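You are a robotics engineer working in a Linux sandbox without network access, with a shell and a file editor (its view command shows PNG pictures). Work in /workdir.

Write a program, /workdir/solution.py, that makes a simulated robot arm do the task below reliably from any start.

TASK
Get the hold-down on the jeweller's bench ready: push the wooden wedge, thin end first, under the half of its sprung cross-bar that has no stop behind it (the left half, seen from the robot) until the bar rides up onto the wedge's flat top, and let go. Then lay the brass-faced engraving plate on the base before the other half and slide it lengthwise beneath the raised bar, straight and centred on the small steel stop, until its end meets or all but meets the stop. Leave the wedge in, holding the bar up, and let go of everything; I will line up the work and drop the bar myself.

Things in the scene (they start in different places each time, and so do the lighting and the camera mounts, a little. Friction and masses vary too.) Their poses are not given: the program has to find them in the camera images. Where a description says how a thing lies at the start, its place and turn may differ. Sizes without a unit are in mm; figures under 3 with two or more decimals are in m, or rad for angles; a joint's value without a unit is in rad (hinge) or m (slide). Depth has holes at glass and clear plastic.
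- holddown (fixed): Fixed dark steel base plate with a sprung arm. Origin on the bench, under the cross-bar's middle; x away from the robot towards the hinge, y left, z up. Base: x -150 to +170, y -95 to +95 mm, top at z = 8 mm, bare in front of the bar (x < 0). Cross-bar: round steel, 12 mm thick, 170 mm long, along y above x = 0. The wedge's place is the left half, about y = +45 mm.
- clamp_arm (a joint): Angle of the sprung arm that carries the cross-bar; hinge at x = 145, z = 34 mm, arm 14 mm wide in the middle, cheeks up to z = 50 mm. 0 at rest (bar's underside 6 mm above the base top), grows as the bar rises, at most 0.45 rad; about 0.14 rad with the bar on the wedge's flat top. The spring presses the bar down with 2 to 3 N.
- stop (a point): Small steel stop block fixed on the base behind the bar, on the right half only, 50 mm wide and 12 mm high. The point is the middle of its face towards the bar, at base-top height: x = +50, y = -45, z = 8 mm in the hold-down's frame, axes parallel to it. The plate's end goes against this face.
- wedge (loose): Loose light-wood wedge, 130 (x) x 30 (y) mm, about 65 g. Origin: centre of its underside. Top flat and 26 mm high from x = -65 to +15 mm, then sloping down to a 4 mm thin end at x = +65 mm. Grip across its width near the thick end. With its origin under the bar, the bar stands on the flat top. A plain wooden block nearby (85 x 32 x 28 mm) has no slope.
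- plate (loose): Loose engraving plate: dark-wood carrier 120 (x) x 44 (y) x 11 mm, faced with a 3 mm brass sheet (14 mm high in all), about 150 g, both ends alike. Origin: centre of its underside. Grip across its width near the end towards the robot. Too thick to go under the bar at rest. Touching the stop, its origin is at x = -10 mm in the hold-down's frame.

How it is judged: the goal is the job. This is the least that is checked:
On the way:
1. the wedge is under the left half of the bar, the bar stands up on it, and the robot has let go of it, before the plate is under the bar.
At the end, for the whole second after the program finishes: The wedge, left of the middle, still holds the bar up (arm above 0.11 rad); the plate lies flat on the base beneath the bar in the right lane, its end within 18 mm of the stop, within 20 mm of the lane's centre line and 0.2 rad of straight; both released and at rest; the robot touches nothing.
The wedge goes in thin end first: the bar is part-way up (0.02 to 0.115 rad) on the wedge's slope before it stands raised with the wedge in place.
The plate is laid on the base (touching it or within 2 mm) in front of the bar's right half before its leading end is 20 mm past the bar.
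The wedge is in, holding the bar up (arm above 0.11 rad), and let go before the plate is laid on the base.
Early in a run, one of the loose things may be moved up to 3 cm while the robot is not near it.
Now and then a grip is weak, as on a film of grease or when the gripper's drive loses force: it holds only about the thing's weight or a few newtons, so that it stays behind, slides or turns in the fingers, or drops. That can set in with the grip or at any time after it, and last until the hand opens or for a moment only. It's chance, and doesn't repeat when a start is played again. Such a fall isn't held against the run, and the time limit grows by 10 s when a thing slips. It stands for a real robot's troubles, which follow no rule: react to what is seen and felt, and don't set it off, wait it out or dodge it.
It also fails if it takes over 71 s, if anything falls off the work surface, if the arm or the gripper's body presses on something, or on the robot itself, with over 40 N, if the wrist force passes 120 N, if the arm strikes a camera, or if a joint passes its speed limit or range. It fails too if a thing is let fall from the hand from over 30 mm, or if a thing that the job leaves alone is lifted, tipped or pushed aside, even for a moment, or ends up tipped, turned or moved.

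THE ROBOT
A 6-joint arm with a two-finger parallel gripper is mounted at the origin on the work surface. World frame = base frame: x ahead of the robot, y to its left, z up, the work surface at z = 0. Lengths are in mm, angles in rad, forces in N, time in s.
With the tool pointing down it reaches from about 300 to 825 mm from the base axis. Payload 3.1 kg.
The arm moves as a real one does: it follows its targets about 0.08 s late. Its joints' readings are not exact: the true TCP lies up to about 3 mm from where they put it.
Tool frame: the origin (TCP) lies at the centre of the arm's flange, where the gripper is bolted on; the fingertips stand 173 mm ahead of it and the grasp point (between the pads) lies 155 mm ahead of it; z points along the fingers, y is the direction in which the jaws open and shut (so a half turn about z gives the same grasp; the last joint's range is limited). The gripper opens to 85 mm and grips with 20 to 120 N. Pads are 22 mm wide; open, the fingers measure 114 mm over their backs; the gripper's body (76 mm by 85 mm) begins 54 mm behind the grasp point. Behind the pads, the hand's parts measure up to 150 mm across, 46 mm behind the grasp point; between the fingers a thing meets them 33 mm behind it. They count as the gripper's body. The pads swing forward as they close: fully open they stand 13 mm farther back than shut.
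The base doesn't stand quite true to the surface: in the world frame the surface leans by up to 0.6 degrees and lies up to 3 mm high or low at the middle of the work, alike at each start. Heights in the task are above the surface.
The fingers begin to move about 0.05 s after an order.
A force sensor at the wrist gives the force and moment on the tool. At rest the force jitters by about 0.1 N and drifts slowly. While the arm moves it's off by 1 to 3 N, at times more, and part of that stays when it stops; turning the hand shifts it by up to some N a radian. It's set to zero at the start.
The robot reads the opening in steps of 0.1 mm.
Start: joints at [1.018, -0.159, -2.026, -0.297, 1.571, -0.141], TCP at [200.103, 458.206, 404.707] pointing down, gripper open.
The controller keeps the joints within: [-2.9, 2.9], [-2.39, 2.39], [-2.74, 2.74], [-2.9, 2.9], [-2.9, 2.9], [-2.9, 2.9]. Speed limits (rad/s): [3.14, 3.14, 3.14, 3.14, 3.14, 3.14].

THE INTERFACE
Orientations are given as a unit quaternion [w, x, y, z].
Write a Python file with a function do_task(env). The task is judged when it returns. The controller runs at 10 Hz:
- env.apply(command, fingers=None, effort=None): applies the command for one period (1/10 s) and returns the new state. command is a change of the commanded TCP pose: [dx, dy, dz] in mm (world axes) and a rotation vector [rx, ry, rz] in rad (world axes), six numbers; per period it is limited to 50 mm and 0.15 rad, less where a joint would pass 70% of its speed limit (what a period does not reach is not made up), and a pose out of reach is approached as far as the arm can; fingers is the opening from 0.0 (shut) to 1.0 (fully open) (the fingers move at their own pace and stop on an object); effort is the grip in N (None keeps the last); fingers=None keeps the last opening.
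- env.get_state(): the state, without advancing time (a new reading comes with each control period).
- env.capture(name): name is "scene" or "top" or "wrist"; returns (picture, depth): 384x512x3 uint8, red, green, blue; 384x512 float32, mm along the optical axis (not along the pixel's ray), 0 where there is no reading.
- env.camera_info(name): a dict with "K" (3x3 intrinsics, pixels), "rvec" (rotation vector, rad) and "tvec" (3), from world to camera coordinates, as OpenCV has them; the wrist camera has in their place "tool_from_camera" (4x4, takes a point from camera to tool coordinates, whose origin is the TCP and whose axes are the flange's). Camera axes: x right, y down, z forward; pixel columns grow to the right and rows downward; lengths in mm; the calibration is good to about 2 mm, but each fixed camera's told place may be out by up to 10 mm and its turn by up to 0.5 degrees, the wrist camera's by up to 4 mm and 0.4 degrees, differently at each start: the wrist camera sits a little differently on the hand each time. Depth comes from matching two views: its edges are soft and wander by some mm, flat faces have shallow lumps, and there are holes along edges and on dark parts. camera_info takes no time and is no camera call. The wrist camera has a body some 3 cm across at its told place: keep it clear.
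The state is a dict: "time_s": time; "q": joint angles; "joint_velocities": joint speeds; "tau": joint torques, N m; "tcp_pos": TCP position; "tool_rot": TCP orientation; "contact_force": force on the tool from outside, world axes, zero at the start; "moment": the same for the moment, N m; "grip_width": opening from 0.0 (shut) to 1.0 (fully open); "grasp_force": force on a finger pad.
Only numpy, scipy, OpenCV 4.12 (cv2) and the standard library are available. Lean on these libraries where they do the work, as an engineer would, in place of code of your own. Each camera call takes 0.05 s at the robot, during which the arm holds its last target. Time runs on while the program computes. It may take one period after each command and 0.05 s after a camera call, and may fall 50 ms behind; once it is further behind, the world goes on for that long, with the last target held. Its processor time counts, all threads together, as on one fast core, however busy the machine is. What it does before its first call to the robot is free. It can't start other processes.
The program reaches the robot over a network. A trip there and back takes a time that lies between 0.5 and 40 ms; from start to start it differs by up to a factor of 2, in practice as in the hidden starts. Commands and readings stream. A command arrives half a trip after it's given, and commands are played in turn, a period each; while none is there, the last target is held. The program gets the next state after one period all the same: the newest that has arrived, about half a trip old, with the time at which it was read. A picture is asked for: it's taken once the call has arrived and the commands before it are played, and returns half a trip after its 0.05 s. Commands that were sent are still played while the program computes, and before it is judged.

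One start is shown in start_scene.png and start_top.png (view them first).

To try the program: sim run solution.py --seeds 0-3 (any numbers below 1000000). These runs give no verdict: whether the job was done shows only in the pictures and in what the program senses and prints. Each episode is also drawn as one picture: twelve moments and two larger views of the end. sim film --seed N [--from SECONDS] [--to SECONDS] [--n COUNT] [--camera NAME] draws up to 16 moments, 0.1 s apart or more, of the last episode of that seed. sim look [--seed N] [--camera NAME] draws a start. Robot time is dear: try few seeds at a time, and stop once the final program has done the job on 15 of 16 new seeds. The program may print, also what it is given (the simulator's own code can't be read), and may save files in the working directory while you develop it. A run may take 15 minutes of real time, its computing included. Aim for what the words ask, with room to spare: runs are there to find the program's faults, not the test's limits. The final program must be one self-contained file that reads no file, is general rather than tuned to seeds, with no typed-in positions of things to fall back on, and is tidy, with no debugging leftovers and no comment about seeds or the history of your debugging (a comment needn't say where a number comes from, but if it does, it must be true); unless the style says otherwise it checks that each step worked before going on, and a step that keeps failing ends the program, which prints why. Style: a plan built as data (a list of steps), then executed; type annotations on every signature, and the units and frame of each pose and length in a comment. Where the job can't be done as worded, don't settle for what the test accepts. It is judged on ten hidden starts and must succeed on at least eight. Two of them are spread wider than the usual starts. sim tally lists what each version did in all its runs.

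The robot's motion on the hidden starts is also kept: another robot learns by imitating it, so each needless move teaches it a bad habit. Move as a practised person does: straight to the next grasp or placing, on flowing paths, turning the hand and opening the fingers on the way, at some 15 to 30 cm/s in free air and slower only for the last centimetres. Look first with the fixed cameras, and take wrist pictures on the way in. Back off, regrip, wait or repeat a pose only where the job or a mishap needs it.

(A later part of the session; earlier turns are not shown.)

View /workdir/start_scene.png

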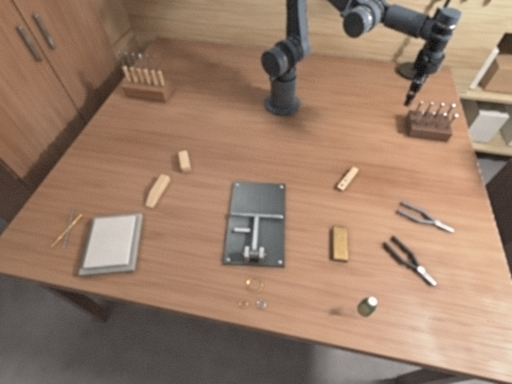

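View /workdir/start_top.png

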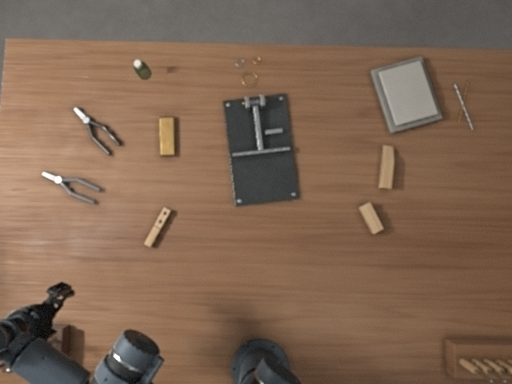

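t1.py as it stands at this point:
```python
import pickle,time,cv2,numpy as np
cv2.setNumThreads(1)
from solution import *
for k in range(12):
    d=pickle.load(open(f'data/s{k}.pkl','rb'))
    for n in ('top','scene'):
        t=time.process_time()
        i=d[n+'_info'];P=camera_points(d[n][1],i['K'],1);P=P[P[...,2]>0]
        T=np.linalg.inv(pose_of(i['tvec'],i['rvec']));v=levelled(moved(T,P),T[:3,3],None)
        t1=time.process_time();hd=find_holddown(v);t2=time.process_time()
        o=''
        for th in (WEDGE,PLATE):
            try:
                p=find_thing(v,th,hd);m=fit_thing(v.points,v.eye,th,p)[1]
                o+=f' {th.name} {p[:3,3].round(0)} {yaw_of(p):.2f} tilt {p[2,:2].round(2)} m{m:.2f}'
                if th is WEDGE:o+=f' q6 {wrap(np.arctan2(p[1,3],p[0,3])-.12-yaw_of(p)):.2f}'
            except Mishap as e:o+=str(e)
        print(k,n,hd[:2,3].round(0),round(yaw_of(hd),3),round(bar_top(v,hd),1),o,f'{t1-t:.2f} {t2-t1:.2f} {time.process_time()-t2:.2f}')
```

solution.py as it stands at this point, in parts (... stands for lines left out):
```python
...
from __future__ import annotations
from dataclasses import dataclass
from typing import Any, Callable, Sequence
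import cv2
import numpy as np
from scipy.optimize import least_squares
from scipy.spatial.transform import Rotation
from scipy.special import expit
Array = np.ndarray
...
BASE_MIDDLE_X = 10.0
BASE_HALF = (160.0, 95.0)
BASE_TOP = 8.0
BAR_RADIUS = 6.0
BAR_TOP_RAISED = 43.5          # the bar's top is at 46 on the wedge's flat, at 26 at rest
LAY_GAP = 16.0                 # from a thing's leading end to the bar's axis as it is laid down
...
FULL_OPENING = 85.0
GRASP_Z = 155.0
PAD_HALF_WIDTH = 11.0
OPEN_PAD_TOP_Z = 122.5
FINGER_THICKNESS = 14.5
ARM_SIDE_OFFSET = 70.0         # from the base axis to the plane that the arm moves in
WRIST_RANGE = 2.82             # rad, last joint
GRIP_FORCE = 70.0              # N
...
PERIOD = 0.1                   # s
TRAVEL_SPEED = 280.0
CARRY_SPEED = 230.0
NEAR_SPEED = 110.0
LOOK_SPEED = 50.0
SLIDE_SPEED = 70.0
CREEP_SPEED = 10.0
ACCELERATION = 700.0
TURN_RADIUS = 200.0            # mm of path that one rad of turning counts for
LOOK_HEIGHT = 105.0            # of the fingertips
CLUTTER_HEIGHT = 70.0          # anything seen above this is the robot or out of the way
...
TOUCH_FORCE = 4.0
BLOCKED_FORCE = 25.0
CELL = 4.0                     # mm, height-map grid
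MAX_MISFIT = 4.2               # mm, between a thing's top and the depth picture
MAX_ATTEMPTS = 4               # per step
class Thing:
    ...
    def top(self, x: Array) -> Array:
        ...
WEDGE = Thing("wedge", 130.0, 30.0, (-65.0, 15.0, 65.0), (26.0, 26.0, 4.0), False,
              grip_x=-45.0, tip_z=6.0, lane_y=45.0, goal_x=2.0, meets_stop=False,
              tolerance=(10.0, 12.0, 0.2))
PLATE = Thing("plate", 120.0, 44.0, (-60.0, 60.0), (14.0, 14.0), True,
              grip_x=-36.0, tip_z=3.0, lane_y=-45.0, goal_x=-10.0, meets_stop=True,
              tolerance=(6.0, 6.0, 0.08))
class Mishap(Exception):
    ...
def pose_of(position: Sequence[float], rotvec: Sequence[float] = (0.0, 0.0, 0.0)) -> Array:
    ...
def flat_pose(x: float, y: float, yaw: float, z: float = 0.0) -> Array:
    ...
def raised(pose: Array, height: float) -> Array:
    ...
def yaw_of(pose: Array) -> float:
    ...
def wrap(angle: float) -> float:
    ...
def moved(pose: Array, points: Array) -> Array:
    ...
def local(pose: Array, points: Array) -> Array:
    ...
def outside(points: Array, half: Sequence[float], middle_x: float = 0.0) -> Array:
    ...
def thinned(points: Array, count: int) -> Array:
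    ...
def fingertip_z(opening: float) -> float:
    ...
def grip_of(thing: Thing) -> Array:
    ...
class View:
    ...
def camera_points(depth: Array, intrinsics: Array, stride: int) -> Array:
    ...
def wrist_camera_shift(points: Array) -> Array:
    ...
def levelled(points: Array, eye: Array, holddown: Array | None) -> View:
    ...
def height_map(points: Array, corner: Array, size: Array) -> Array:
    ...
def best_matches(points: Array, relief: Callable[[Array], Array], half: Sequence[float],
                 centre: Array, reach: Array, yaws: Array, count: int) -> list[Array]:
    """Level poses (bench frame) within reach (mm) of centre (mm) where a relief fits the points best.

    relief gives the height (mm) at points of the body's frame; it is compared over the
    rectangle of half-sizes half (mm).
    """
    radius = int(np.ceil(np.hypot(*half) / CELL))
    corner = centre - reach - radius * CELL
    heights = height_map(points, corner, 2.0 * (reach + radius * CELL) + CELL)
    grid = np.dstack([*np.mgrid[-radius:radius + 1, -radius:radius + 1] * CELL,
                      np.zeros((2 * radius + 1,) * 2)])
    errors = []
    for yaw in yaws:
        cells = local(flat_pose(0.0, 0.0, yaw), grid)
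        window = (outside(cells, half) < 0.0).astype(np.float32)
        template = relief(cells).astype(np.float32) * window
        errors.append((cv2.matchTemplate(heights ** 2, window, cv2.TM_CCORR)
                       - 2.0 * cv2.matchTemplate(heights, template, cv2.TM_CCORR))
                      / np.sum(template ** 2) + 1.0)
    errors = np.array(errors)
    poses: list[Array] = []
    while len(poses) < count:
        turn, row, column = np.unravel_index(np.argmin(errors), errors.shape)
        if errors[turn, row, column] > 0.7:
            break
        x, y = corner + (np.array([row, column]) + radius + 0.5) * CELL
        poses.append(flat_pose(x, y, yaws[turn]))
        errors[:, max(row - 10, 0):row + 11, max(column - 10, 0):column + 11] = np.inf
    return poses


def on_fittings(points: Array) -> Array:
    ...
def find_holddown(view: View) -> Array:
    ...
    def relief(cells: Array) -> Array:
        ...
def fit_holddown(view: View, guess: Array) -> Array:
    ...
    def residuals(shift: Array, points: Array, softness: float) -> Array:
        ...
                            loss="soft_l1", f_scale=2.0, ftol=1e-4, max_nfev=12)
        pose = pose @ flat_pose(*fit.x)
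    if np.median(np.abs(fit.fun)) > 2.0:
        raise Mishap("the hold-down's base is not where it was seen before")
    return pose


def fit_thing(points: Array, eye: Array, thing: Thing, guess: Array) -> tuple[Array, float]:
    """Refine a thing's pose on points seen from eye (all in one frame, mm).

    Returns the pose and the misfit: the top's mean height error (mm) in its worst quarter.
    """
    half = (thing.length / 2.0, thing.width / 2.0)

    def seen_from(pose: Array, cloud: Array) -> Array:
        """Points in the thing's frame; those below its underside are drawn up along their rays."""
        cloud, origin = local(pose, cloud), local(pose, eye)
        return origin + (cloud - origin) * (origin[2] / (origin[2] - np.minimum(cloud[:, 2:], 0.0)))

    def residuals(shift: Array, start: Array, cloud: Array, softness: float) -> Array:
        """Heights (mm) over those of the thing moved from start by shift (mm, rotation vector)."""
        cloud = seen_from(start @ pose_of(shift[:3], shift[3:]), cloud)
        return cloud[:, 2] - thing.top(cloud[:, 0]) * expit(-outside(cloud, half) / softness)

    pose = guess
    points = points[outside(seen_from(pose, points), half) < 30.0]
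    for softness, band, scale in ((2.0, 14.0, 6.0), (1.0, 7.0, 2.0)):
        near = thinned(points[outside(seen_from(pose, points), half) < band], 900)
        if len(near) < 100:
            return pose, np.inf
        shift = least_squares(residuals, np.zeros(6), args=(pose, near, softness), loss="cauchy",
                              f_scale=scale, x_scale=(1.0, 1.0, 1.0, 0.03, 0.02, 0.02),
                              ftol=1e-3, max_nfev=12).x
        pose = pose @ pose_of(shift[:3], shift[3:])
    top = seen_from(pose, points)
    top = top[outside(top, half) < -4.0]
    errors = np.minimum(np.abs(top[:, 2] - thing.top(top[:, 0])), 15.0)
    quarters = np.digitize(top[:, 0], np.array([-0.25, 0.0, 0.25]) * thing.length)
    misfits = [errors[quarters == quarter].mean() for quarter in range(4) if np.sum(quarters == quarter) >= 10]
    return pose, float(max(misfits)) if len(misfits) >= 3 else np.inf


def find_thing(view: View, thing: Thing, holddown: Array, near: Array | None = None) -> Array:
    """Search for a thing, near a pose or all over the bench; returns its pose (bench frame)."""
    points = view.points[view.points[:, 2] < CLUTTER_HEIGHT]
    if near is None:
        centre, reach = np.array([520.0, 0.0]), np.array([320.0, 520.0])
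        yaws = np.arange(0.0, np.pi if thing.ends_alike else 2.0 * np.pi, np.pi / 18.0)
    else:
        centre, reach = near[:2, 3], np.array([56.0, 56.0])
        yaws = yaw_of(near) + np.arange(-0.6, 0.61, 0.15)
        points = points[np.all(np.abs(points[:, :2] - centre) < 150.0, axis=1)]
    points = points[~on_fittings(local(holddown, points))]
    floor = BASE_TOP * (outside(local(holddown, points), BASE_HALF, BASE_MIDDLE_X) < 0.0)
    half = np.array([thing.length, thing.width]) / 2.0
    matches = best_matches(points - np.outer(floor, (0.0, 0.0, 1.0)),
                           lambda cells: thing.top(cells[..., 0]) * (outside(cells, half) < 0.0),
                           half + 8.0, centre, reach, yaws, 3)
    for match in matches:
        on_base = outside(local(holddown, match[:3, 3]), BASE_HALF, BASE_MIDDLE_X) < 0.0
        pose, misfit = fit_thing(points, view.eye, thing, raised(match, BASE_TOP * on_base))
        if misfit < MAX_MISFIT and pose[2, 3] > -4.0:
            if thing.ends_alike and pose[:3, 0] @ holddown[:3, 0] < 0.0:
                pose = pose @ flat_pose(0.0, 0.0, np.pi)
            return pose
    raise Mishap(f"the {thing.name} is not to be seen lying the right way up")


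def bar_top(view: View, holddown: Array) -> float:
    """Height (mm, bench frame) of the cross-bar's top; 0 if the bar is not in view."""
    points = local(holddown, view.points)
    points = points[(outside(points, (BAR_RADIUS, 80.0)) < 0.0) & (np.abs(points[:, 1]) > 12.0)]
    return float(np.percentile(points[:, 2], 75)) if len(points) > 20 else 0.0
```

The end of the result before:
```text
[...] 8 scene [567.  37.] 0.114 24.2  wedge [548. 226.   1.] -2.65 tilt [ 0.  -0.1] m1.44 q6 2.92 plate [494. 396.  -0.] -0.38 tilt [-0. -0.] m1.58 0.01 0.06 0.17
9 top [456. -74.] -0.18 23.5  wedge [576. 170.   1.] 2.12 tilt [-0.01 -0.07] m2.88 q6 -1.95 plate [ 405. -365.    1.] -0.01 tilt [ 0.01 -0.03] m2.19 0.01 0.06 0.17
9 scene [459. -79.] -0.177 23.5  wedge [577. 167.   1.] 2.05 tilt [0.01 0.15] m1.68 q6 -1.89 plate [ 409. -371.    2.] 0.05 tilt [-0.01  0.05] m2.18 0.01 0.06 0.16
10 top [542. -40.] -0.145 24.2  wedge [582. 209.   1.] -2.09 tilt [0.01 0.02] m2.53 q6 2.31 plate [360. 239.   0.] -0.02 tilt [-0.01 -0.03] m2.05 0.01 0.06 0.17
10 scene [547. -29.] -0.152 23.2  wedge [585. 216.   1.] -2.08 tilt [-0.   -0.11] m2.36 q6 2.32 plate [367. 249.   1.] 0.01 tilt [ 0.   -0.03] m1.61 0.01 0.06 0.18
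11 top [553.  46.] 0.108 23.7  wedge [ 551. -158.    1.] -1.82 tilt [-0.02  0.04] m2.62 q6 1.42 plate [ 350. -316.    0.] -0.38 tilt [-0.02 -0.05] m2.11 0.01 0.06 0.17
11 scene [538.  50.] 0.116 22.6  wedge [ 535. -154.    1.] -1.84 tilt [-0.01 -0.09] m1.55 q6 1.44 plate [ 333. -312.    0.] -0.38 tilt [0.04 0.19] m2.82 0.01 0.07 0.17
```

```bash
cd /workdir; python3 - <<'E'
s=open('solution.py').read()
s=s.replace('''    poses: list[Array] = []
''','''    worst = min(errors.min() + 0.15, 0.7)
    poses: list[Array] = []
''').replace("errors[turn, row, column] > 0.7","errors[turn, row, column] > worst")
s=s.replace("errors[:, max(row - 10, 0)","errors[np.cos(yaws - yaws[turn]) > 0.0, max(row - 10, 0)")
a=s.index("                           half + 8.0");b=s.index("def bar_top")
s=s[:a]+'''                           half + (22.0, 8.0), centre, reach, yaws, 3)
    fits = []
    for match in matches:
        on_base = outside(local(holddown, match[:3, 3]), BASE_HALF, BASE_MIDDLE_X) < 0.0
        pose, misfit = fit_thing(points, view.eye, thing, raised(match, BASE_TOP * on_base))
        if misfit < MAX_MISFIT and pose[2, 3] > -4.0:
            fits.append((misfit, pose))
    if not fits:
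        raise Mishap(f"the {thing.name} is not to be seen lying the right way up")
    pose = min(fits, key=lambda fit: fit[0])[1]
    if thing.ends_alike and pose[:3, 0] @ holddown[:3, 0] < 0.0:
        pose = pose @ flat_pose(0.0, 0.0, np.pi)
    return pose


'''+s[b:]
s+='''

# ---------------------------------------------------------------- moving

@dataclass(frozen=True)
class Waypoint:
    """A corner or the end of a path."""
    tool: Array            # pose of the tool, bench frame
    speed: float           # mm/s, on the way to it
    rounding: float = 0.0  # mm before and after it over which the corner is rounded


def path_length(steps: Array) -> Array:
    """Length (mm) of steps in arm coordinates, set by the travel or the turn, whichever is more."""
    return np.maximum(np.linalg.norm(steps[..., :3], axis=-1),
                      TURN_RADIUS * np.linalg.norm(steps[..., 3:], axis=-1))


def timed_path(corners: Array, waypoints: Sequence[Waypoint], start_speed: float, end_speed: float) -> Array:
    """One row of arm coordinates per period along the corners, rounded and within the speed limits."""
    lengths = np.maximum(path_length(np.diff(corners, axis=0)), 1e-6)
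    room = np.ones(len(lengths)) / 2.0
    room[[0, -1]] = 0.9
    pieces, limits = [corners[:1]], [[waypoints[0].speed]]
    for leg, waypoint in enumerate(waypoints):
        before, corner = corners[leg], corners[leg + 1]
        last = leg == len(lengths) - 1
        entry = corner if last else corner + (before - corner) * min(waypoint.rounding / lengths[leg], room[leg])
        line = np.linspace(pieces[-1][-1], entry, int(path_length(entry - pieces[-1][-1])) + 2)[1:]
        pieces.append(line)
        limits.append(np.full(len(line), waypoint.speed))
        if not last:
            exit_ = corner + (corners[leg + 2] - corner) * min(waypoint.rounding / lengths[leg + 1], room[leg + 1])
            share = np.linspace(0.0, 1.0, int(path_length(exit_ - entry)) + 3)[1:, None]
            pieces.append((1.0 - share) ** 2 * entry + 2.0 * share * (1.0 - share) * corner + share ** 2 * exit_)
            limits.append(np.linspace(waypoint.speed, waypoints[leg + 1].speed, len(share)))
    path, limit = np.vstack(pieces), np.concatenate(limits)
    distinct = np.concatenate([[True], path_length(np.diff(path, axis=0)) > 1e-3])
    path, limit = path[distinct], limit[distinct]
    if len(path) < 4:
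        return corners[-1:]
    along = np.concatenate([[0.0], np.cumsum(path_length(np.diff(path, axis=0)))])
    bend = path_length(np.gradient(np.gradient(path, along, axis=0), along, axis=0))
    squared = np.minimum(limit ** 2, 1.5 * ACCELERATION / np.maximum(bend, 1e-6))
    squared[0], squared[-1] = start_speed ** 2, end_speed ** 2
    gain = 2.0 * ACCELERATION * along
    squared = np.minimum.accumulate(squared - gain) + gain
    squared = np.minimum.accumulate((squared + gain)[::-1])[::-1] - gain
    speed = np.sqrt(np.maximum(squared, 1.0))
    times = np.concatenate([[0.0], np.cumsum(2.0 * np.diff(along) / (speed[1:] + speed[:-1]))])
    ticks = np.linspace(0.0, times[-1], int(np.ceil(times[-1] / PERIOD)) + 1)[1:]
    return np.column_stack([np.interp(ticks, times, column) for column in path.T])


class Robot:
    """The arm, the hand and the cameras.

    Arm coordinates are the grasp point's x, y, z (mm, world), the tool's lean about the world's
    x and y (rad) and its heading (rad), which is not wrapped so that it follows the last joint.
    """

    def __init__(self, env: Any) -> None:
        self.env = env
        self.state = env.get_state()
        self.bench = np.eye(4)                       # pose in the world, from the last wrist picture
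        self.camera_shift: Array | None = None       # mm, tool frame
        self.commanded = self.coordinates(self.tool())
        self.speed = 0.0                             # mm/s at the end of the last path
        self.opening = FULL_OPENING                  # mm, as ordered

    def tool(self) -> Array:
        """Pose of the tool (world) as last read."""
        return pose_of(self.state["tcp_pos"], Rotation.from_quat(np.roll(self.state["tool_rot"], -1)).as_rotvec())

    def target(self) -> Array:
        """Pose of the tool (bench frame) as last commanded."""
        return np.linalg.inv(self.bench) @ self.tool_at(self.commanded)

    def width(self) -> float:
        """The opening (mm) as last read."""
        return self.state["grip_width"] * FULL_OPENING

    def force(self) -> Array:
        """The force on the tool (N, world) as last read."""
        return np.array(self.state["contact_force"])

    @staticmethod
    def coordinates(tool: Array) -> Array:
        """Arm coordinates of a tool pose (world), its heading cut to the last joint's range."""
        x, y, z = moved(tool, np.array([0.0, 0.0, GRASP_Z]))
        axis = np.cross((0.0, 0.0, -1.0), tool[:3, 2])
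        lean = axis / np.sinc(np.arccos(np.clip(-tool[2, 2], -1.0, 1.0)) / np.pi)
        heading = yaw_of(pose_of((0.0, 0.0, 0.0), -lean) @ tool)
        shoulder = np.arctan2(y, x) - np.arcsin(ARM_SIDE_OFFSET / np.hypot(x, y))
        return np.array([x, y, z, *lean[:2], shoulder + np.clip(wrap(heading - shoulder), -WRIST_RANGE, WRIST_RANGE)])

    @staticmethod
    def tool_at(coordinates: Array) -> Array:
        """Tool pose (world) at arm coordinates."""
        return (pose_of(coordinates[:3], (*coordinates[3:5], 0.0)) @ flat_pose(0.0, 0.0, coordinates[5])
                @ pose_of((0.0, 0.0, GRASP_Z), (np.pi, 0.0, 0.0)))

    def step(self, coordinates: Array) -> None:
        """Command arm coordinates, and the ordered opening, for one period."""
        old, new = self.tool_at(self.commanded), self.tool_at(coordinates)
        turn = Rotation.from_matrix(new[:3, :3] @ old[:3, :3].T).as_rotvec()
        self.state = self.env.apply([*(new[:3, 3] - old[:3, 3]), *turn],
                                    fingers=self.opening / FULL_OPENING, effort=GRIP_FORCE)
        self.commanded = coordinates

    def follow(self, waypoints: Sequence[Waypoint], end_speed: float = 0.0,
               stop: Callable[[], bool] | None = None) -> bool:
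        """Move through the waypoints; returns whether stop ended the move early."""
        corners = np.array([self.commanded, *(self.coordinates(self.bench @ point.tool) for point in waypoints)])
        path = timed_path(corners, waypoints, self.speed, end_speed)
        self.speed = 0.0
        for coordinates in path:
            self.step(coordinates)
            if stop is not None and stop():
                return True
        self.speed = end_speed
        return False

    def pressed(self, limit: float, direction: Array | None = None) -> Callable[[], bool]:
        """A test for the force changing from now by limit (N), at all or along a direction (world)."""
        start = self.force()
        if direction is None:
            return lambda: bool(np.linalg.norm(self.force() - start) > limit)
        return lambda: bool((self.force() - start) @ direction > limit)

    def set_fingers(self, opening: float) -> None:
        """Order an opening (mm) and wait until the fingers are there or stop on something."""
        self.opening = opening
        for period in range(15):
            before = self.width()
            self.step(self.commanded)
            if abs(self.width() - opening) < 2.0 or (period >= 2 and abs(self.width() - before) < 0.5):
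                return

    def look_fixed(self, camera: str) -> View:
        """A view from a fixed camera."""
        info = self.env.camera_info(camera)
        points = camera_points(self.env.capture(camera)[1], info["K"], 1)
        placed = np.linalg.inv(pose_of(np.ravel(info["tvec"]), np.ravel(info["rvec"])))
        return levelled(moved(placed, points[points[..., 2] > 0.0]), placed[:3, 3], None)

    def calibrate_wrist_camera(self) -> None:
        """Find the wrist camera's offset from its told place; the hand must be fully open."""
        info = self.env.camera_info("wrist")
        points = camera_points(self.env.capture("wrist")[1], info["K"], 1)
        self.camera_shift = wrist_camera_shift(moved(info["tool_from_camera"], points[points[..., 2] > 0.0]))

    def look_wrist(self, holddown: Array) -> tuple[View, Array]:
        """A wrist view without the hand in it, and the pose of the tool (bench frame) it was taken from."""
        info = self.env.camera_info("wrist")
        depth = self.env.capture("wrist")[1]
        self.state = self.env.get_state()
        mount = pose_of(self.camera_shift) @ info["tool_from_camera"]
        points = moved(mount, camera_points(depth, info["K"], 2))
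        x, y, z = np.moveaxis(points, -1, 0)
        beyond_pad = np.abs(y) - self.width() / 2.0
        hand = (((z < 128.0) & (np.abs(x) < 45.0) & (np.abs(y) < 80.0))
                | ((z < fingertip_z(self.width()) - 4.0) & (np.abs(x) < PAD_HALF_WIDTH + 3.0)
                   & (beyond_pad > 2.0) & (beyond_pad < FINGER_THICKNESS)))
        valid = (depth[::2, ::2] > 0.0) & (cv2.dilate(hand.astype(np.uint8), np.ones((5, 5), np.uint8)) == 0)
        tool = self.tool()
        view = levelled(moved(tool, points[valid]), moved(tool, mount[:3, 3]), holddown)
        self.bench = view.bench
        return view, np.linalg.inv(view.bench) @ tool
'''
open('solution.py','w').write(s)
E
OMP_NUM_THREADS=1 OPENBLAS_NUM_THREADS=1 python3 t1.py | cut -c1-190 | head -8
cat > exp1.txt <<'E'

import pickle, time
def do_task(env):
    r=Robot(env); r.calibrate_wrist_camera()
    v=r.look_fixed('top'); hd=find_holddown(v); w=find_thing(v,WEDGE,hd)
    st=r.step
    def step(c):
        st(c); s=r.state; e=r.coordinates(r.tool())-c
        print(f"{s['time_s']:.3f}",c[:3].round(1),e[:3].round(1),e[3:].round(3),'F',np.round(s['contact_force'],1),np.round(s['moment'],2),round(r.width(),1),round(s['grasp_force'],1),round(s['q'][5],2))
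    r.step=step
    np.set_printoptions(suppress=True,linewidth=200)
    g=flat_pose(w[0,3],w[1,3],yaw_of(w))@grip_of(WEDGE)
    r.opening=60
    r.follow([Waypoint(raised(g,160),TRAVEL_SPEED,100),Waypoint(raised(g,100),TRAVEL_SPEED)],LOOK_SPEED)
    for i in range(2):
        t=time.process_time()
        v,tool=r.look_wrist(hd); t1=time.process_time(); w2=find_thing(v,WEDGE,hd,w)
        print('look',r.state['time_s'],t1-t,time.process_time()-t1,w2[:3,3],yaw_of(w2),w2[2,:2],(v.bench@w2)[:3,3],v.bench[2,:2],fit_thing(v.points,v.eye,WEDGE,w2)[1],'top',w[:3,3],yaw_of(w))
        for j in range(4): r.step(r.commanded)
    pickle.dump((env.capture('wrist'),v.points,v.eye),open('/workdir/e1.pkl','wb'))
    g=flat_pose(w2[0,3],w2[1,3],yaw_of(w2))@grip_of(WEDGE)
    r.speed=0
    r.opening=70
    r.follow([Waypoint(raised(g,45),TRAVEL_SPEED,20),Waypoint(g,NEAR_SPEED)],0,r.pressed(20))
    r.set_fingers(0)
    r.follow([Waypoint(raised(g,40),NEAR_SPEED)])
    v,tool=r.look_wrist(hd); p,m=fit_thing(v.points,v.eye,WEDGE,tool@np.linalg.inv(grip_of(WEDGE)))
    d=grip_of(WEDGE)@np.linalg.inv(tool)@p
    print('inhand',d[:3,3],Rotation.from_matrix(d[:3,:3]).as_rotvec(),m,'z',p[2,3])
    r.follow([Waypoint(raised(g,3),NEAR_SPEED)],CREEP_SPEED)
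    r.follow([Waypoint(raised(g,-4),CREEP_SPEED)],CREEP_SPEED,r.pressed(6,np.array([0,0,1.])))
    for j in range(4): r.step(r.commanded)
    r.set_fingers(55)
E
cat solution.py exp1.txt > exp1.py; sim run exp1.py --seeds 1-1
```

```text
0 top [552.  67.] -0.199 24.4  wedge [620. 280.   1.] -0.90 tilt [0.   0.12] m2.15 q6 1.20 plate [ 550. -199.    0.] -0.12 tilt [ 0.01 -0.02] m2.31 0.03 0.06 0.22
0 scene [540.  70.] -0.198 23.3  wedge [602. 285.   2.] -0.91 tilt [ 0.04 -0.09] m1.90 q6 1.23 plate [ 538. -197.    0.] -0.09 tilt [ 0.01 -0.02] m1.74 0.01 0.05 0.20
1 top [553.  48.] -0.165 24.2  wedge [ 443. -340.    2.] 2.37 tilt [-0.01  0.08] m2.35 q6 -3.14 plate [417. 322.   0.] 0.04 tilt [0.01 0.01] m2.64 0.01 0.05 0.20
1 scene [553.  49.] -0.166 22.3 the wedge is not to be seen lying the right way up plate [416. 324.  -0.] 0.01 tilt [-0.01 -0.01] m1.77 0.01 0.05 0.18
2 top [572. -15.] -0.164 24.2  wedge [ 466. -194.    0.] 0.75 tilt [-0.   -0.06] m2.46 q6 -1.27 plate [576. 192.   0.] -0.75 tilt [-0.02 -0.03] m2.22 0.01 0.05 0.18
2 scene [560.  -6.] -0.167 23.3  wedge [ 446. -189.    2.] 0.79 tilt [0.05 0.08] m2.09 q6 -1.31 plate [563. 201.   0.] -0.75 tilt [ 0.   -0.05] m1.60 0.01 0.06 0.18
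3 top [509.  46.] 0.029 24.2  wedge [591. 353.  -4.] -1.87 tilt [ 0.41 -0.01] minf q6 2.29 plate [453. 353.   0.] -0.02 tilt [-0.01  0.02] m2.17 0.01 0.05 0.22
3 scene [508.  54.] 0.037 22.4  wedge [583. 344.   1.] 1.21 tilt [-0.    0.11] m1.90 q6 -0.80 plate [447. 360.   1.] 0.01 tilt [ 0.02 -0.01] m1.76 0.01 0.05 0.19
seed 1: ran (7.81 s, 0.15 s of it while the program computed)
  peaks (forces smoothed over 0.04 s; joint_speed as a share of its limit): {'wrist_N': 11.47, 'joint_speed': 0.46}
  printed:
    0.358 [200.2 452.3 243.5] [-1.9  2.6  1.5] [ 0.001 -0.    -0.008] F [-0.3  0.1 -0.4] [0.   0.02 0.01] 80.5 0.0 -0.14
    0.458 [206.2 444.3 240.7] [-6.3  9.2  5.9] [ 0.006 -0.004 -0.017] F [-0.2  0.6  0.9] [0.03 0.01 0.  ] 67.1 0.0 -0.17
    0.558 [216.1 431.  236. ] [-10.   13.8   7.4] [ 0.007 -0.001 -0.033] F [1.  1.5 1.1] [ 0.02  0.02 -0.  ] 60.0 0.0 -0.23
    0.658 [230.  412.4 229.4] [-13.1  18.3   9. ] [ 0.007 -0.001 -0.05 ] F [ 0.2  0.9 -0.6] [ 0.02  0.02 -0.  ] 60.0 0.0 -0.33
    0.758 [246.  391.  221.9] [-14.7  20.8  10. ] [ 0.008 -0.    -0.061] F [ 0.5  1.6 -1.9] [ 0.02  0.02 -0.02] 60.0 0.0 -0.45
    0.858 [261.9 369.6 214.3] [-14.9  21.3  10.1] [ 0.008  0.001 -0.063] F [-0.3  0.9 -1.2] [-0.01  0.01  0.  ] 60.0 0.0 -0.59
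    0.958 [277.8 348.3 206.6] [-14.9  21.5  10.3] [ 0.009  0.002 -0.063] F [ 2.1  0.6 -1. ] [-0.   -0.02 -0.02] 60.0 0.0 -0.74
    1.058 [293.3 327.5 196.8] [-14.6  21.4  12.1] [ 0.01   0.003 -0.062] F [-0.8  0.4  1.3] [-0.01 -0.01 -0.02] 60.0 0.0 -0.88
    1.158 [307.9 307.9 183.7] [-13.8  20.8  14.9] [ 0.011  0.004 -0.058] F [-0.2  0.5 -1.5] [ 0.02 -0.03 -0.02] 60.0 0.0 -1.02
    1.258 [320.1 291.6 165.6] [-10.9  18.   20.9] [ 0.013 -0.001 -0.05 ] F [1.6 2.4 1. ] [-0.01 -0.04 -0.01] 60.0 0.0 -1.15
    1.358 [326.5 283.  146.4] [-4.3  9.2 22.2] [ 0.01  -0.003 -0.035] F [2.1 1.4 0.8] [-0.01 -0.02  0.  ] 60.0 0.0 -1.25
    1.458 [328.1 280.9 131.4] [-0.6  3.3 18.7] [ 0.009 -0.001 -0.015] F [ 2.   2.5 -1.5] [-0.02 -0.01 -0.  ] 60.0 0.0 -1.3
    1.558 [328.1 280.8 123. ] [ 0.6  1.  13.3] [ 0.008 -0.    -0.006] F [ 0.9  1.4 -0.8] [-0.04 -0.   -0.03] 60.0 0.0 -1.32
    look 1.6167 0.00831053599999998 0.02399927099999999 [323.17920284 306.01404361   0.72001134] 1.8373278194582057 [ 0.00323585 -0.04535274] [323.18409719 306.03246946  -8.96869326] [-0.00477247 -0.01796702] 0.7670492467352666 top [315.00597984 323.86686741  -0.49037288] 1.8662383875963704
    1.717 [328.1 280.8 123. ] [1.1 1.6 6.6] [ 0.011 -0.001 -0.003] F [1.2 1.4 0.2] [-0.01 -0.03 -0.02] 60.0 0.0 -1.32
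    1.817 [328.1 280.8 123. ] [1.3 2.1 6.3] [ 0.012 -0.001 -0.003] F [ 1.1  1.6 -0. ] [-0.02 -0.   -0.02] 60.0 0.0 -1.32
    1.917 [328.1 280.8 123. ] [1.2 2.3 5.9] [ 0.013 -0.    -0.003] F [0.9 1.5 0.1] [-0.02  0.01 -0.02] 60.0 0.0 -1.32
    2.017 [328.1 280.8 123. ] [1.2 2.4 5.6] [ 0.013  0.001 -0.002] F [1.  1.7 0.1] [ 0.02 -0.01 -0.03] 60.0 0.0 -1.32
    look 2.0833 0.009038637000000072 0.0241749309999999 [323.03983155 305.2818936    0.79821695] 1.8298779224954982 [ 0.00678155 -0.05368368] [323.04549596 305.30142341  -4.9010892 ] [-0.00512046 -0.01765438] 0.7740170447658097 top [315.00597984 323.86686741  -0.49037288] 1.8662383875963704
    2.183 [328.1 280.8 123. ] [1.1 2.6 5.3] [ 0.014  0.001 -0.002] F [ 1.2  1.7 -0.2] [-0.02  0.01 -0.  ] 60.0 0.0 -1.32
    2.283 [328.1 280.8 123. ] [0.8 2.9 5.2] [ 0.013  0.001 -0.001] F [1.3 1.7 0.2] [ 0.    0.   -0.01] 60.0 0.0 -1.32
    2.383 [328.1 280.8 123. ] [0.6 3.2 5.2] [ 0.013  0.001 -0.   ] F [ 1.1  1.6 -0. ] [-0.02  0.   -0.02] 60.0 0.0 -1.32
    2.483 [328.1 280.8 123. ] [0.4 3.4 5.2] [0.014 0.002 0.   ] F [ 1.   1.8 -0.2] [-0.   -0.01 -0.01] 60.0 0.0 -1.32
    2.642 [328.5 279.8 119.8] [0.5 4.7 8.2] [ 0.016 -0.     0.002] F [1.5 1.8 0.9] [-0.   -0.01 -0.03] 64.7 0.0 -1.32
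    2.742 [329.6 277.  110.2] [-0.8  7.4 13.2] [ 0.019 -0.001  0.008] F [0.8 1.6 2. ] [-0.   -0.02 -0.01] 70.0 0.0 -1.32
    2.842 [331.4 272.3  94.4] [-2.6 10.7 18. ] [ 0.022 -0.     0.015] F [1.7 1.6 1. ] [ 0.01 -0.03 -0.03] 70.0 0.0 -1.32
    2.942 [333.7 266.2  72.8] [-4.3 13.7 22.5] [ 0.023 -0.001  0.023] F [0.5 1.4 1.5] [ 0.03 -0.02 -0.02] 70.0 0.0 -1.32
    3.042 [334.7 263.3  54.3] [-4.2 11.5 19.9] [0.021 0.003 0.018] F [ 0.8  0.3 -1. ] [-0.02  0.   -0.01] 70.0 0.0 -1.32
    3.142 [334.8 262.6  41.6] [-2.5  7.6 15. ] [0.018 0.005 0.009] F [ 0.8  1.3 -0.5] [-0.02  0.01 -0.02] 70.0 0.0 -1.32
    3.242 [334.8 262.4  30.9] [-1.2  6.  13.4] [0.017 0.004 0.005] F [ 0.7  2.5 -1.2] [ 0.03  0.02 -0.01] 70.0 0.0 -1.32
    3.342 [334.7 262.3  21.5] [-1.1  6.  12.5] [0.017 0.003 0.005] F [ 0.3  1.3 -0.7] [-0.02  0.   -0.02] 70.0 0.0 -1.32
    3.442 [334.7 262.2  18. ] [-1.5  5.4  7.6] [0.016 0.005 0.005] F [1.2 1.  0. ] [-0.02  0.01 -0.  ] 70.0 0.0 -1.32
    3.542 [334.7 262.2  18. ] [-0.9  5.   5.1] [0.015 0.003 0.004] F [ 1.   1.5 -0.9] [-0.01 -0.   -0.03] 65.4 0.0 -1.32
    3.642 [334.7 262.2  18. ] [-0.1  4.7  5.3] [0.016 0.001 0.003] F [ 1.6  1.7 -0.4] [ 0.01 -0.01 -0.03] 50.9 0.0 -1.32
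    3.742 [334.7 262.2  18. ] [0.2 4.3 5.3] [0.015 0.001 0.002] F [ 1.5  1.8 -0.2] [-0.01 -0.01 -0.  ] 35.7 0.0 -1.32
    3.842 [334.7 262.2  18. ] [0.7 4.2 5.6] [ 0.016 -0.     0.002] F [1.4 2.2 5. ] [ 0.13 -0.11 -0.03] 28.2 74.3 -1.33
    3.942 [334.7 262.2  18. ] [0.8 4.1 5.6] [ 0.016 -0.     0.001] F [1.  2.1 2.1] [ 0.04  0.01 -0.01] 28.2 73.9 -1.33
    4.042 [334.7 262.3  20.8] [0.7 4.  2.9] [0.016 0.    0.001] F [1.4 2.5 0.4] [ 0.04 -0.05 -0.02] 28.2 73.7 -1.33
    4.142 [334.7 262.4  28.5] [-0.5  3.  -2.7] [0.013 0.005 0.001] F [ 1.3  1.9 -1.3] [-0.02 -0.01 -0.02] 28.2 73.5 -1.33
    4.242 [334.8 262.6  38. ] [-1.   2.6 -4.6] [0.012 0.005 0.001] F [ 1.   1.4 -1.3] [-0.01 -0.   -0.01] 28.2 73.5 -1.33
    4.342 [334.8 262.7  47.5] [-2.2  1.8 -5.7] [0.011 0.007 0.001] F [ 1.3  1.4 -0.1] [-0.02 -0.01 -0.01] 28.2 73.5 -1.33
    4.442 [334.9 262.9  55.3] [-3.   1.2 -5.3] [0.01  0.009 0.001] F [ 1.   1.  -0.2] [-0.04 -0.01 -0.01] 28.2 73.5 -1.33
    4.542 [334.9 262.9  58. ] [-2.5  1.5 -1. ] [0.011 0.007 0.001] F [1.6 1.6 0.2] [-0.   -0.   -0.01] 28.2 73.5 -1.33
    inhand [-2.49230549 -0.81174826 -5.76928356] [-0.03795677  0.00738366  0.0324713 ] 0.6395758506689141 z 34.28191830999769
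    4.700 [334.9 262.9  54.9] [-1.1  2.3  5.7] [0.012 0.005 0.001] F [ 1.1  1.1 -0.7] [-0.03 -0.03 -0.02] 28.2 73.5 -1.33
    4.800 [334.8 262.7  46.2] [ 0.3  3.3 12.2] [0.014 0.001 0.002] F [1.3 1.9 0.7] [ 0.02 -0.02 -0.02] 28.2 73.5 -1.33
    4.900 [334.8 262.5  36. ] [ 2.3  4.5 15.5] [ 0.016 -0.003  0.002] F [ 1.   1.7 -0.2] [-0.02  0.   -0.02] 28.2 73.5 -1.33
    5.000 [334.7 262.3  26.8] [ 3.2  5.2 15.6] [ 0.017 -0.004  0.002] F [0.5 1.  0. ] [-0.01  0.01 -0.02] 28.2 73.5 -1.33
    5.100 [334.7 262.3  22.9] [ 2.8  4.7 11.1] [ 0.016 -0.002  0.001] F [ 0.9  1.8 -1.3] [-0.03  0.01 -0.02] 28.2 73.5 -1.33
    5.200 [334.7 262.2  22. ] [2.3 4.4 8.1] [ 0.016 -0.002  0.001] F [ 0.9  1.6 -0.8] [-0.01  0.02 -0.02] 28.2 73.5 -1.33
    5.300 [334.7 262.2  21.1] [1.9 4.2 7.4] [ 0.015 -0.002  0.001] F [ 1.   1.5 -0.3] [-0.02  0.   -0.01] 28.2 73.5 -1.33
    5.400 [334.7 262.2  20.2] [1.4 4.  6.8] [ 0.015 -0.001  0.001] F [ 0.9  1.4 -0.6] [ 0.01 -0.01 -0.01] 28.2 73.5 -1.33
    5.500 [334.7 262.2  19.4] [1.1 3.8 6.5] [ 0.015 -0.     0.001] F [ 1.   1.3 -0.4] [ 0.01 -0.01 -0.01] 28.2 73.5 -1.33
    5.600 [334.7 262.2  18.5] [0.8 3.7 6.2] [0.014 0.    0.001] F [ 1.   1.8 -0.6] [-0.02 -0.01 -0.01] 28.2 73.5 -1.33
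    5.700 [334.7 262.2  17.6] [0.7 3.6 6.1] [0.014 0.    0.001] F [ 0.8  1.4 -0. ] [ 0.01  0.02 -0.01] 28.2 73.6 -1.33
    5.800 [334.7 262.1  16.7] [1.4 4.  6.9] [ 0.016 -0.002  0.001] F [-0.3  0.6  7.8] [-0.16  0.39 -0.01] 28.2 74.7 -1.33
    5.900 [334.7 262.1  16.7] [1.8 4.3 6.9] [ 0.017 -0.004  0.001] F [-1.1  0.2 11.5] [-0.29  0.53  0.04] 28.2 75.2 -1.33
    6.000 [334.7 262.1  16.7] [1.9 4.3 6.9] [ 0.017 -0.004  0.001] F [-1.3  0.  11.4] [-0.26  0.55  0.02] 28.2 75.1 -1.33
    6.100 [334.7 262.1  16.7] [1.8 4.3 6.9] [ 0.017 -0.004  0.001] F [-1.2  0.1 11.5] [-0.29  0.58  0.03] 28.2 75.1 -1.33
    6.200 [334.7 262.1  16.7] [1.8 4.3 6.9] [ 0.017 -0.004  0.001] F [-1.1  0.2 11.4] [-0.29  0.57  0.02] 28.2 75.1 -1.33
    6.300 [334.7 262.1  16.7] [1.1 3.8 6. ] [ 0.015 -0.002  0.   ] F [ 0.8  0.9 -1.1] [-0.06  0.02 -0.02] 32.8 0.0 -1.32
    6.400 [334.7 262.1  16.7] [0.9 3.7 5.7] [ 0.015 -0.001  0.   ] F [0.9 1.7 0.3] [-0.01  0.01 -0.03] 47.5 0.0 -1.32
    6.500 [334.7 262.1  16.7] [0.9 3.7 5.6] [ 0.015 -0.001  0.   ] F [ 0.9  1.5 -0.1] [ 0.02 -0.   -0.01] 54.9 0.0 -1.32
seed 1 drawn, picture: /workdir/pics/film_13_1.png
1 run
```

```bash
cd /workdir; cat > t3.py <<'E'
import pickle,cv2,numpy as np
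from solution import *
(im,dep),P,eye=pickle.load(open('e1.pkl','rb'))
p,m=fit_thing(P,eye,WEDGE,flat_pose(323,305,1.85));print(p,yaw_of(p),m)
q=local(flat_pose(p[0,3],p[1,3],yaw_of(p)),P);q=q[outside(q,(90,45))<0]
o=np.zeros((768,1024,3),np.uint8)
col=cv2.applyColorMap(np.clip(q[:,2]*8+20,0,255).astype(np.uint8)[:,None],cv2.COLORMAP_TURBO)[:,0]
for a,c in zip(q,col):
    cv2.circle(o,(int(512+a[0]*5),int(250-a[1]*5)),2,c.tolist(),-1)
    if -55<a[0]<10: cv2.circle(o,(int(512+a[1]*8),int(740-a[2]*8)),1,(255,255,255),-1)
cv2.rectangle(o,(512-325,250-75),(512+325,250+75),(255,255,255))
cv2.imwrite('pics/a.png',np.hstack([o,cv2.resize(im[:,:,::-1],None,fx=2,fy=2)]))
E
python3 t3.py
```

View /workdir/pics/a.png

```text
[[-2.42062394e-01 -9.69223156e-01 -4.48583513e-02  3.23181026e+02]
 [ 9.70176822e-01 -2.41174792e-01 -2.43239147e-02  3.04437057e+02]
 [ 1.27565978e-02 -4.94084378e-02  9.98697189e-01  9.40480795e-01]
 [ 0.00000000e+00  0.00000000e+00  0.00000000e+00  1.00000000e+00]] 1.815307525555809 0.7866010712874737
```

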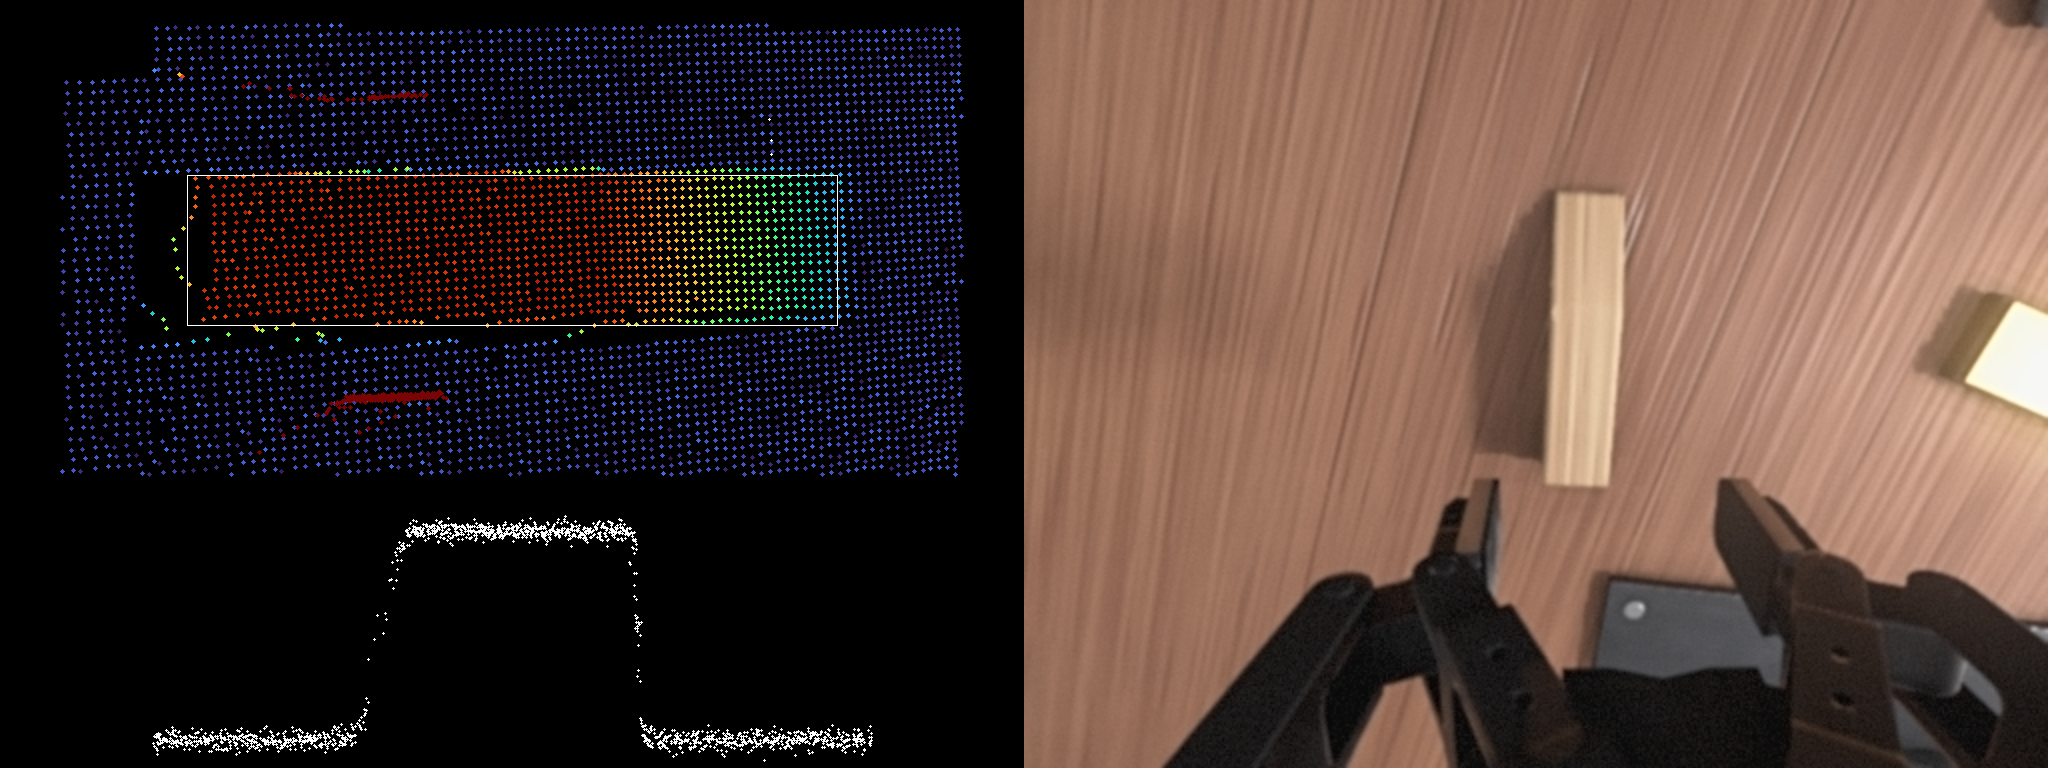

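```bash
cd /workdir; python3 - <<'E'
s=open('solution.py').read()
a=s.index("def fit_thing");b=s.index("def find_thing")
s=s[:a]+'''def fit_thing(points: Array, eye: Array, thing: Thing, guess: Array) -> tuple[Array, float]:
    """Refine a thing's pose on points seen from eye (all in one frame, mm).

    Returns the pose and the misfit: the top's mean height error (mm) in its worst quarter.
    """
    half = (thing.length / 2.0, thing.width / 2.0)

    def seen_at(pose: Array, cloud: Array) -> tuple[Array, Array]:
        """Points (mm) in the thing's frame, and how far (mm) their rays pass outside the thing.

        Points below its underside are drawn up along their rays to that level.
        """
        origin = local(pose, eye)
        rays = local(pose, cloud) - origin
        cloud = origin + rays * np.minimum(-origin[2] / rays[:, 2:], 1.0)
        at_top = origin + rays * ((thing.top(cloud[:, :1]) - origin[2]) / rays[:, 2:])
        return cloud, np.minimum(outside(cloud, half), outside(at_top, half))

    def residuals(shift: Array, start: Array, cloud: Array, softness: float) -> Array:
        """Heights (mm) over those of the thing moved from start by shift (mm, rotation vector)."""
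        cloud, edge = seen_at(start @ pose_of(shift[:3], shift[3:]), cloud)
        return cloud[:, 2] - thing.top(cloud[:, 0]) * expit(-edge / softness)

    pose = guess
    points = points[outside(local(pose, points), half) < 90.0]
    for softness, band, scale in ((2.0, 14.0, 6.0), (1.0, 7.0, 2.0)):
        near = thinned(points[seen_at(pose, points)[1] < band], 900)
        if len(near) < 100:
            return pose, np.inf
        shift = least_squares(residuals, np.zeros(6), args=(pose, near, softness), loss="cauchy",
                              f_scale=scale, x_scale=(1.0, 1.0, 1.0, 0.03, 0.02, 0.02),
                              ftol=1e-3, max_nfev=12).x
        pose = pose @ pose_of(shift[:3], shift[3:])
    cloud, edge = seen_at(pose, points)
    top = cloud[edge < -4.0]
    errors = np.minimum(np.abs(top[:, 2] - thing.top(top[:, 0])), 15.0)
    quarters = np.digitize(top[:, 0], np.array([-0.25, 0.0, 0.25]) * thing.length)
    misfits = [errors[quarters == quarter].mean() for quarter in range(4) if np.sum(quarters == quarter) >= 10]
    return pose, float(max(misfits)) if len(misfits) >= 3 else np.inf


'''+s[b:]
s=s.replace('''half + (22.0, 8.0), centre, reach, yaws, 3)
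''','''half + 10.0, centre, reach, yaws, 2)
    if near is None and not thing.ends_alike:        # a blurred thick end can pass for the slope
        matches += [match @ flat_pose(-25.0, 0.0, np.pi) for match in matches]
''')
s=s.replace("errors[np.cos(yaws - yaws[turn]) > 0.0, max(row - 10, 0)","errors[:, max(row - 10, 0)")
s=s.replace("errors.min() + 0.15","errors.min() + 0.2")
open('solution.py','w').write(s)
E
python3 t3.py;  OMP_NUM_THREADS=1 OPENBLAS_NUM_THREADS=1 python3 t1.py | cut -c1-190
```

```text
[[-2.53672465e-01 -9.66936636e-01 -2.61500024e-02  3.21777299e+02]
 [ 9.67280789e-01 -2.53696377e-01 -2.45432180e-03  3.07547504e+02]
 [-4.26098720e-03 -2.59169888e-02  9.99655017e-01  2.51891014e-01]
 [ 0.00000000e+00  0.00000000e+00  0.00000000e+00  1.00000000e+00]] 1.8272737361150062 0.6144812791408669
0 top [552.  67.] -0.199 24.4  wedge [620. 278.   0.] -0.90 tilt [-0.    0.14] m2.12 q6 1.20 plate [ 549. -198.   -0.] -0.13 tilt [ 0.02 -0.03] m2.26 0.02 0.06 0.21
0 scene [540.  70.] -0.198 23.3  wedge [607. 280.   0.] -0.90 tilt [-0.   -0.08] m1.75 q6 1.21 plate [ 539. -196.   -0.] -0.12 tilt [ 0.02 -0.01] m2.11 0.01 0.05 0.20
1 top [553.  48.] -0.165 24.2  wedge [ 440. -336.    1.] 2.38 tilt [-0.02  0.06] m2.53 q6 3.13 plate [417. 321.   0.] 0.03 tilt [0.   0.01] m2.68 0.01 0.05 0.20
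1 scene [553.  49.] -0.166 22.3 the wedge is not to be seen lying the right way up plate [417. 323.  -1.] 0.02 tilt [-0.    0.01] m1.71 0.01 0.05 0.19
2 top [572. -15.] -0.164 24.2  wedge [ 466. -193.   -0.] 0.75 tilt [-0.01 -0.05] m2.50 q6 -1.26 plate [575. 192.  -0.] -0.75 tilt [-0.02 -0.02] m2.26 0.01 0.05 0.21
2 scene [560.  -6.] -0.167 23.3  wedge [ 452. -184.    1.] 0.76 tilt [-0.01  0.04] m1.70 q6 -1.27 plate [564. 200.  -0.] -0.76 tilt [ 0.   -0.04] m1.58 0.01 0.05 0.18
3 top [509.  46.] 0.029 24.2  wedge [589. 346.  -2.] -1.89 tilt [0.37 0.02] m9.29 q6 2.30 plate [452. 351.  -0.] -0.02 tilt [-0.01  0.03] m2.25 0.01 0.06 0.21
3 scene [508.  54.] 0.037 22.4  wedge [584. 344.   1.] 1.22 tilt [0.  0.1] m2.31 q6 -0.81 plate [449. 360.   0.] 0.00 tilt [ 0.02 -0.02] m2.46 0.01 0.05 0.22
4 top [536. 141.] 0.177 24.3  wedge [315. 324.  -0.] 1.86 tilt [ 0.01 -0.05] m1.90 q6 -1.18 plate [549. 377.  -1.] -0.05 tilt [-0.01  0.01] m2.42 0.02 0.06 0.21
4 scene [547. 129.] 0.179 23.7  wedge [326. 312.   1.] 1.86 tilt [0.02 0.11] m1.82 q6 -1.22 plate [558. 365.   1.] -0.09 tilt [0.02 0.04] m1.90 0.01 0.06 0.22
5 top [536.  47.] -0.039 23.4  wedge [ 403. -216.    1.] -0.28 tilt [-0.01 -0.07] m1.95 q6 -0.33 plate [ 629. -182.    0.] 0.26 tilt [-0.   -0.05] m2.15 0.01 0.06 0.22
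5 scene [544.  53.] -0.051 23.3  wedge [ 412. -209.    0.] -0.27 tilt [ 0.03 -0.07] m2.08 q6 -0.32 plate [ 638. -176.   -0.] 0.24 tilt [ 0. -0.] m1.79 0.01 0.06 0.18
6 top [576. 103.] -0.085 24.3  wedge [ 629. -297.    1.] -2.25 tilt [-0.01  0.07] m2.83 q6 1.69 plate [ 473. -322.   -0.] -0.41 tilt [ 0.01 -0.01] m2.14 0.01 0.05 0.19
6 scene [577. 101.] -0.084 23.2  wedge [ 636. -299.    0.] -2.24 tilt [ 0.   -0.02] m1.95 q6 1.69 plate [ 482. -327.   -0.] -0.39 tilt [ 0.   -0.04] m1.81 0.01 0.05 0.19
7 top [508.  47.] -0.093 24.1  wedge [460. 230.   1.] -0.72 tilt [0.   0.07] m2.57 q6 1.07 plate [539. 351.   0.] -0.13 tilt [ 0.   -0.01] m2.20 0.01 0.06 0.20
7 scene [502.  57.] -0.115 23.2  wedge [454. 240.   0.] -0.72 tilt [-0.01 -0.08] m2.18 q6 1.09 plate [540. 360.  -1.] -0.12 tilt [0.01 0.01] m1.63 0.01 0.05 0.19
8 top [559.  32.] 0.111 24.3  wedge [540. 222.   1.] -2.62 tilt [ 0.01 -0.08] m2.28 q6 2.90 plate [487. 391.  -0.] -0.41 tilt [0.02 0.03] m2.31 0.01 0.06 0.20
8 scene [567.  37.] 0.114 24.2  wedge [548. 225.   1.] -2.65 tilt [ 0.  -0.1] m1.44 q6 2.92 plate [495. 395.  -1.] -0.39 tilt [-0. -0.] m1.64 0.01 0.06 0.20
9 top [456. -74.] -0.18 23.5  wedge [576. 170.   1.] 2.12 tilt [-0.01 -0.07] m2.85 q6 -1.95 plate [ 406. -364.    0.] 0.00 tilt [ 0.   -0.02] m2.16 0.02 0.05 0.20
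9 scene [459. -79.] -0.177 23.5  wedge [578. 167.   1.] 2.06 tilt [0.02 0.11] m1.60 q6 -1.90 plate [ 411. -370.    1.] 0.04 tilt [0.01 0.07] m2.19 0.01 0.05 0.20
10 top [542. -40.] -0.145 24.2  wedge [580. 206.   1.] -2.08 tilt [-0.  0.] m2.52 q6 2.31 plate [361. 238.  -0.] -0.02 tilt [-0.01 -0.03] m2.08 0.01 0.05 0.20
10 scene [547. -29.] -0.152 23.2  wedge [586. 216.   0.] -2.08 tilt [-0.01 -0.09] m2.25 q6 2.32 plate [368. 248.   0.] 0.00 tilt [ 0.01 -0.01] m1.93 0.01 0.06 0.19
11 top [553.  46.] 0.108 23.7  wedge [ 550. -158.    1.] -1.84 tilt [-0.02  0.06] m2.48 q6 1.45 plate [ 349. -315.    0.] -0.37 tilt [-0.02 -0.07] m2.06 0.01 0.05 0.21
11 scene [538.  50.] 0.116 22.6  wedge [ 535. -154.    1.] -1.83 tilt [-0.   -0.11] m1.68 q6 1.43 plate [ 336. -309.   -0.] -0.38 tilt [0.02 0.02] m2.57 0.01 0.06 0.20
```

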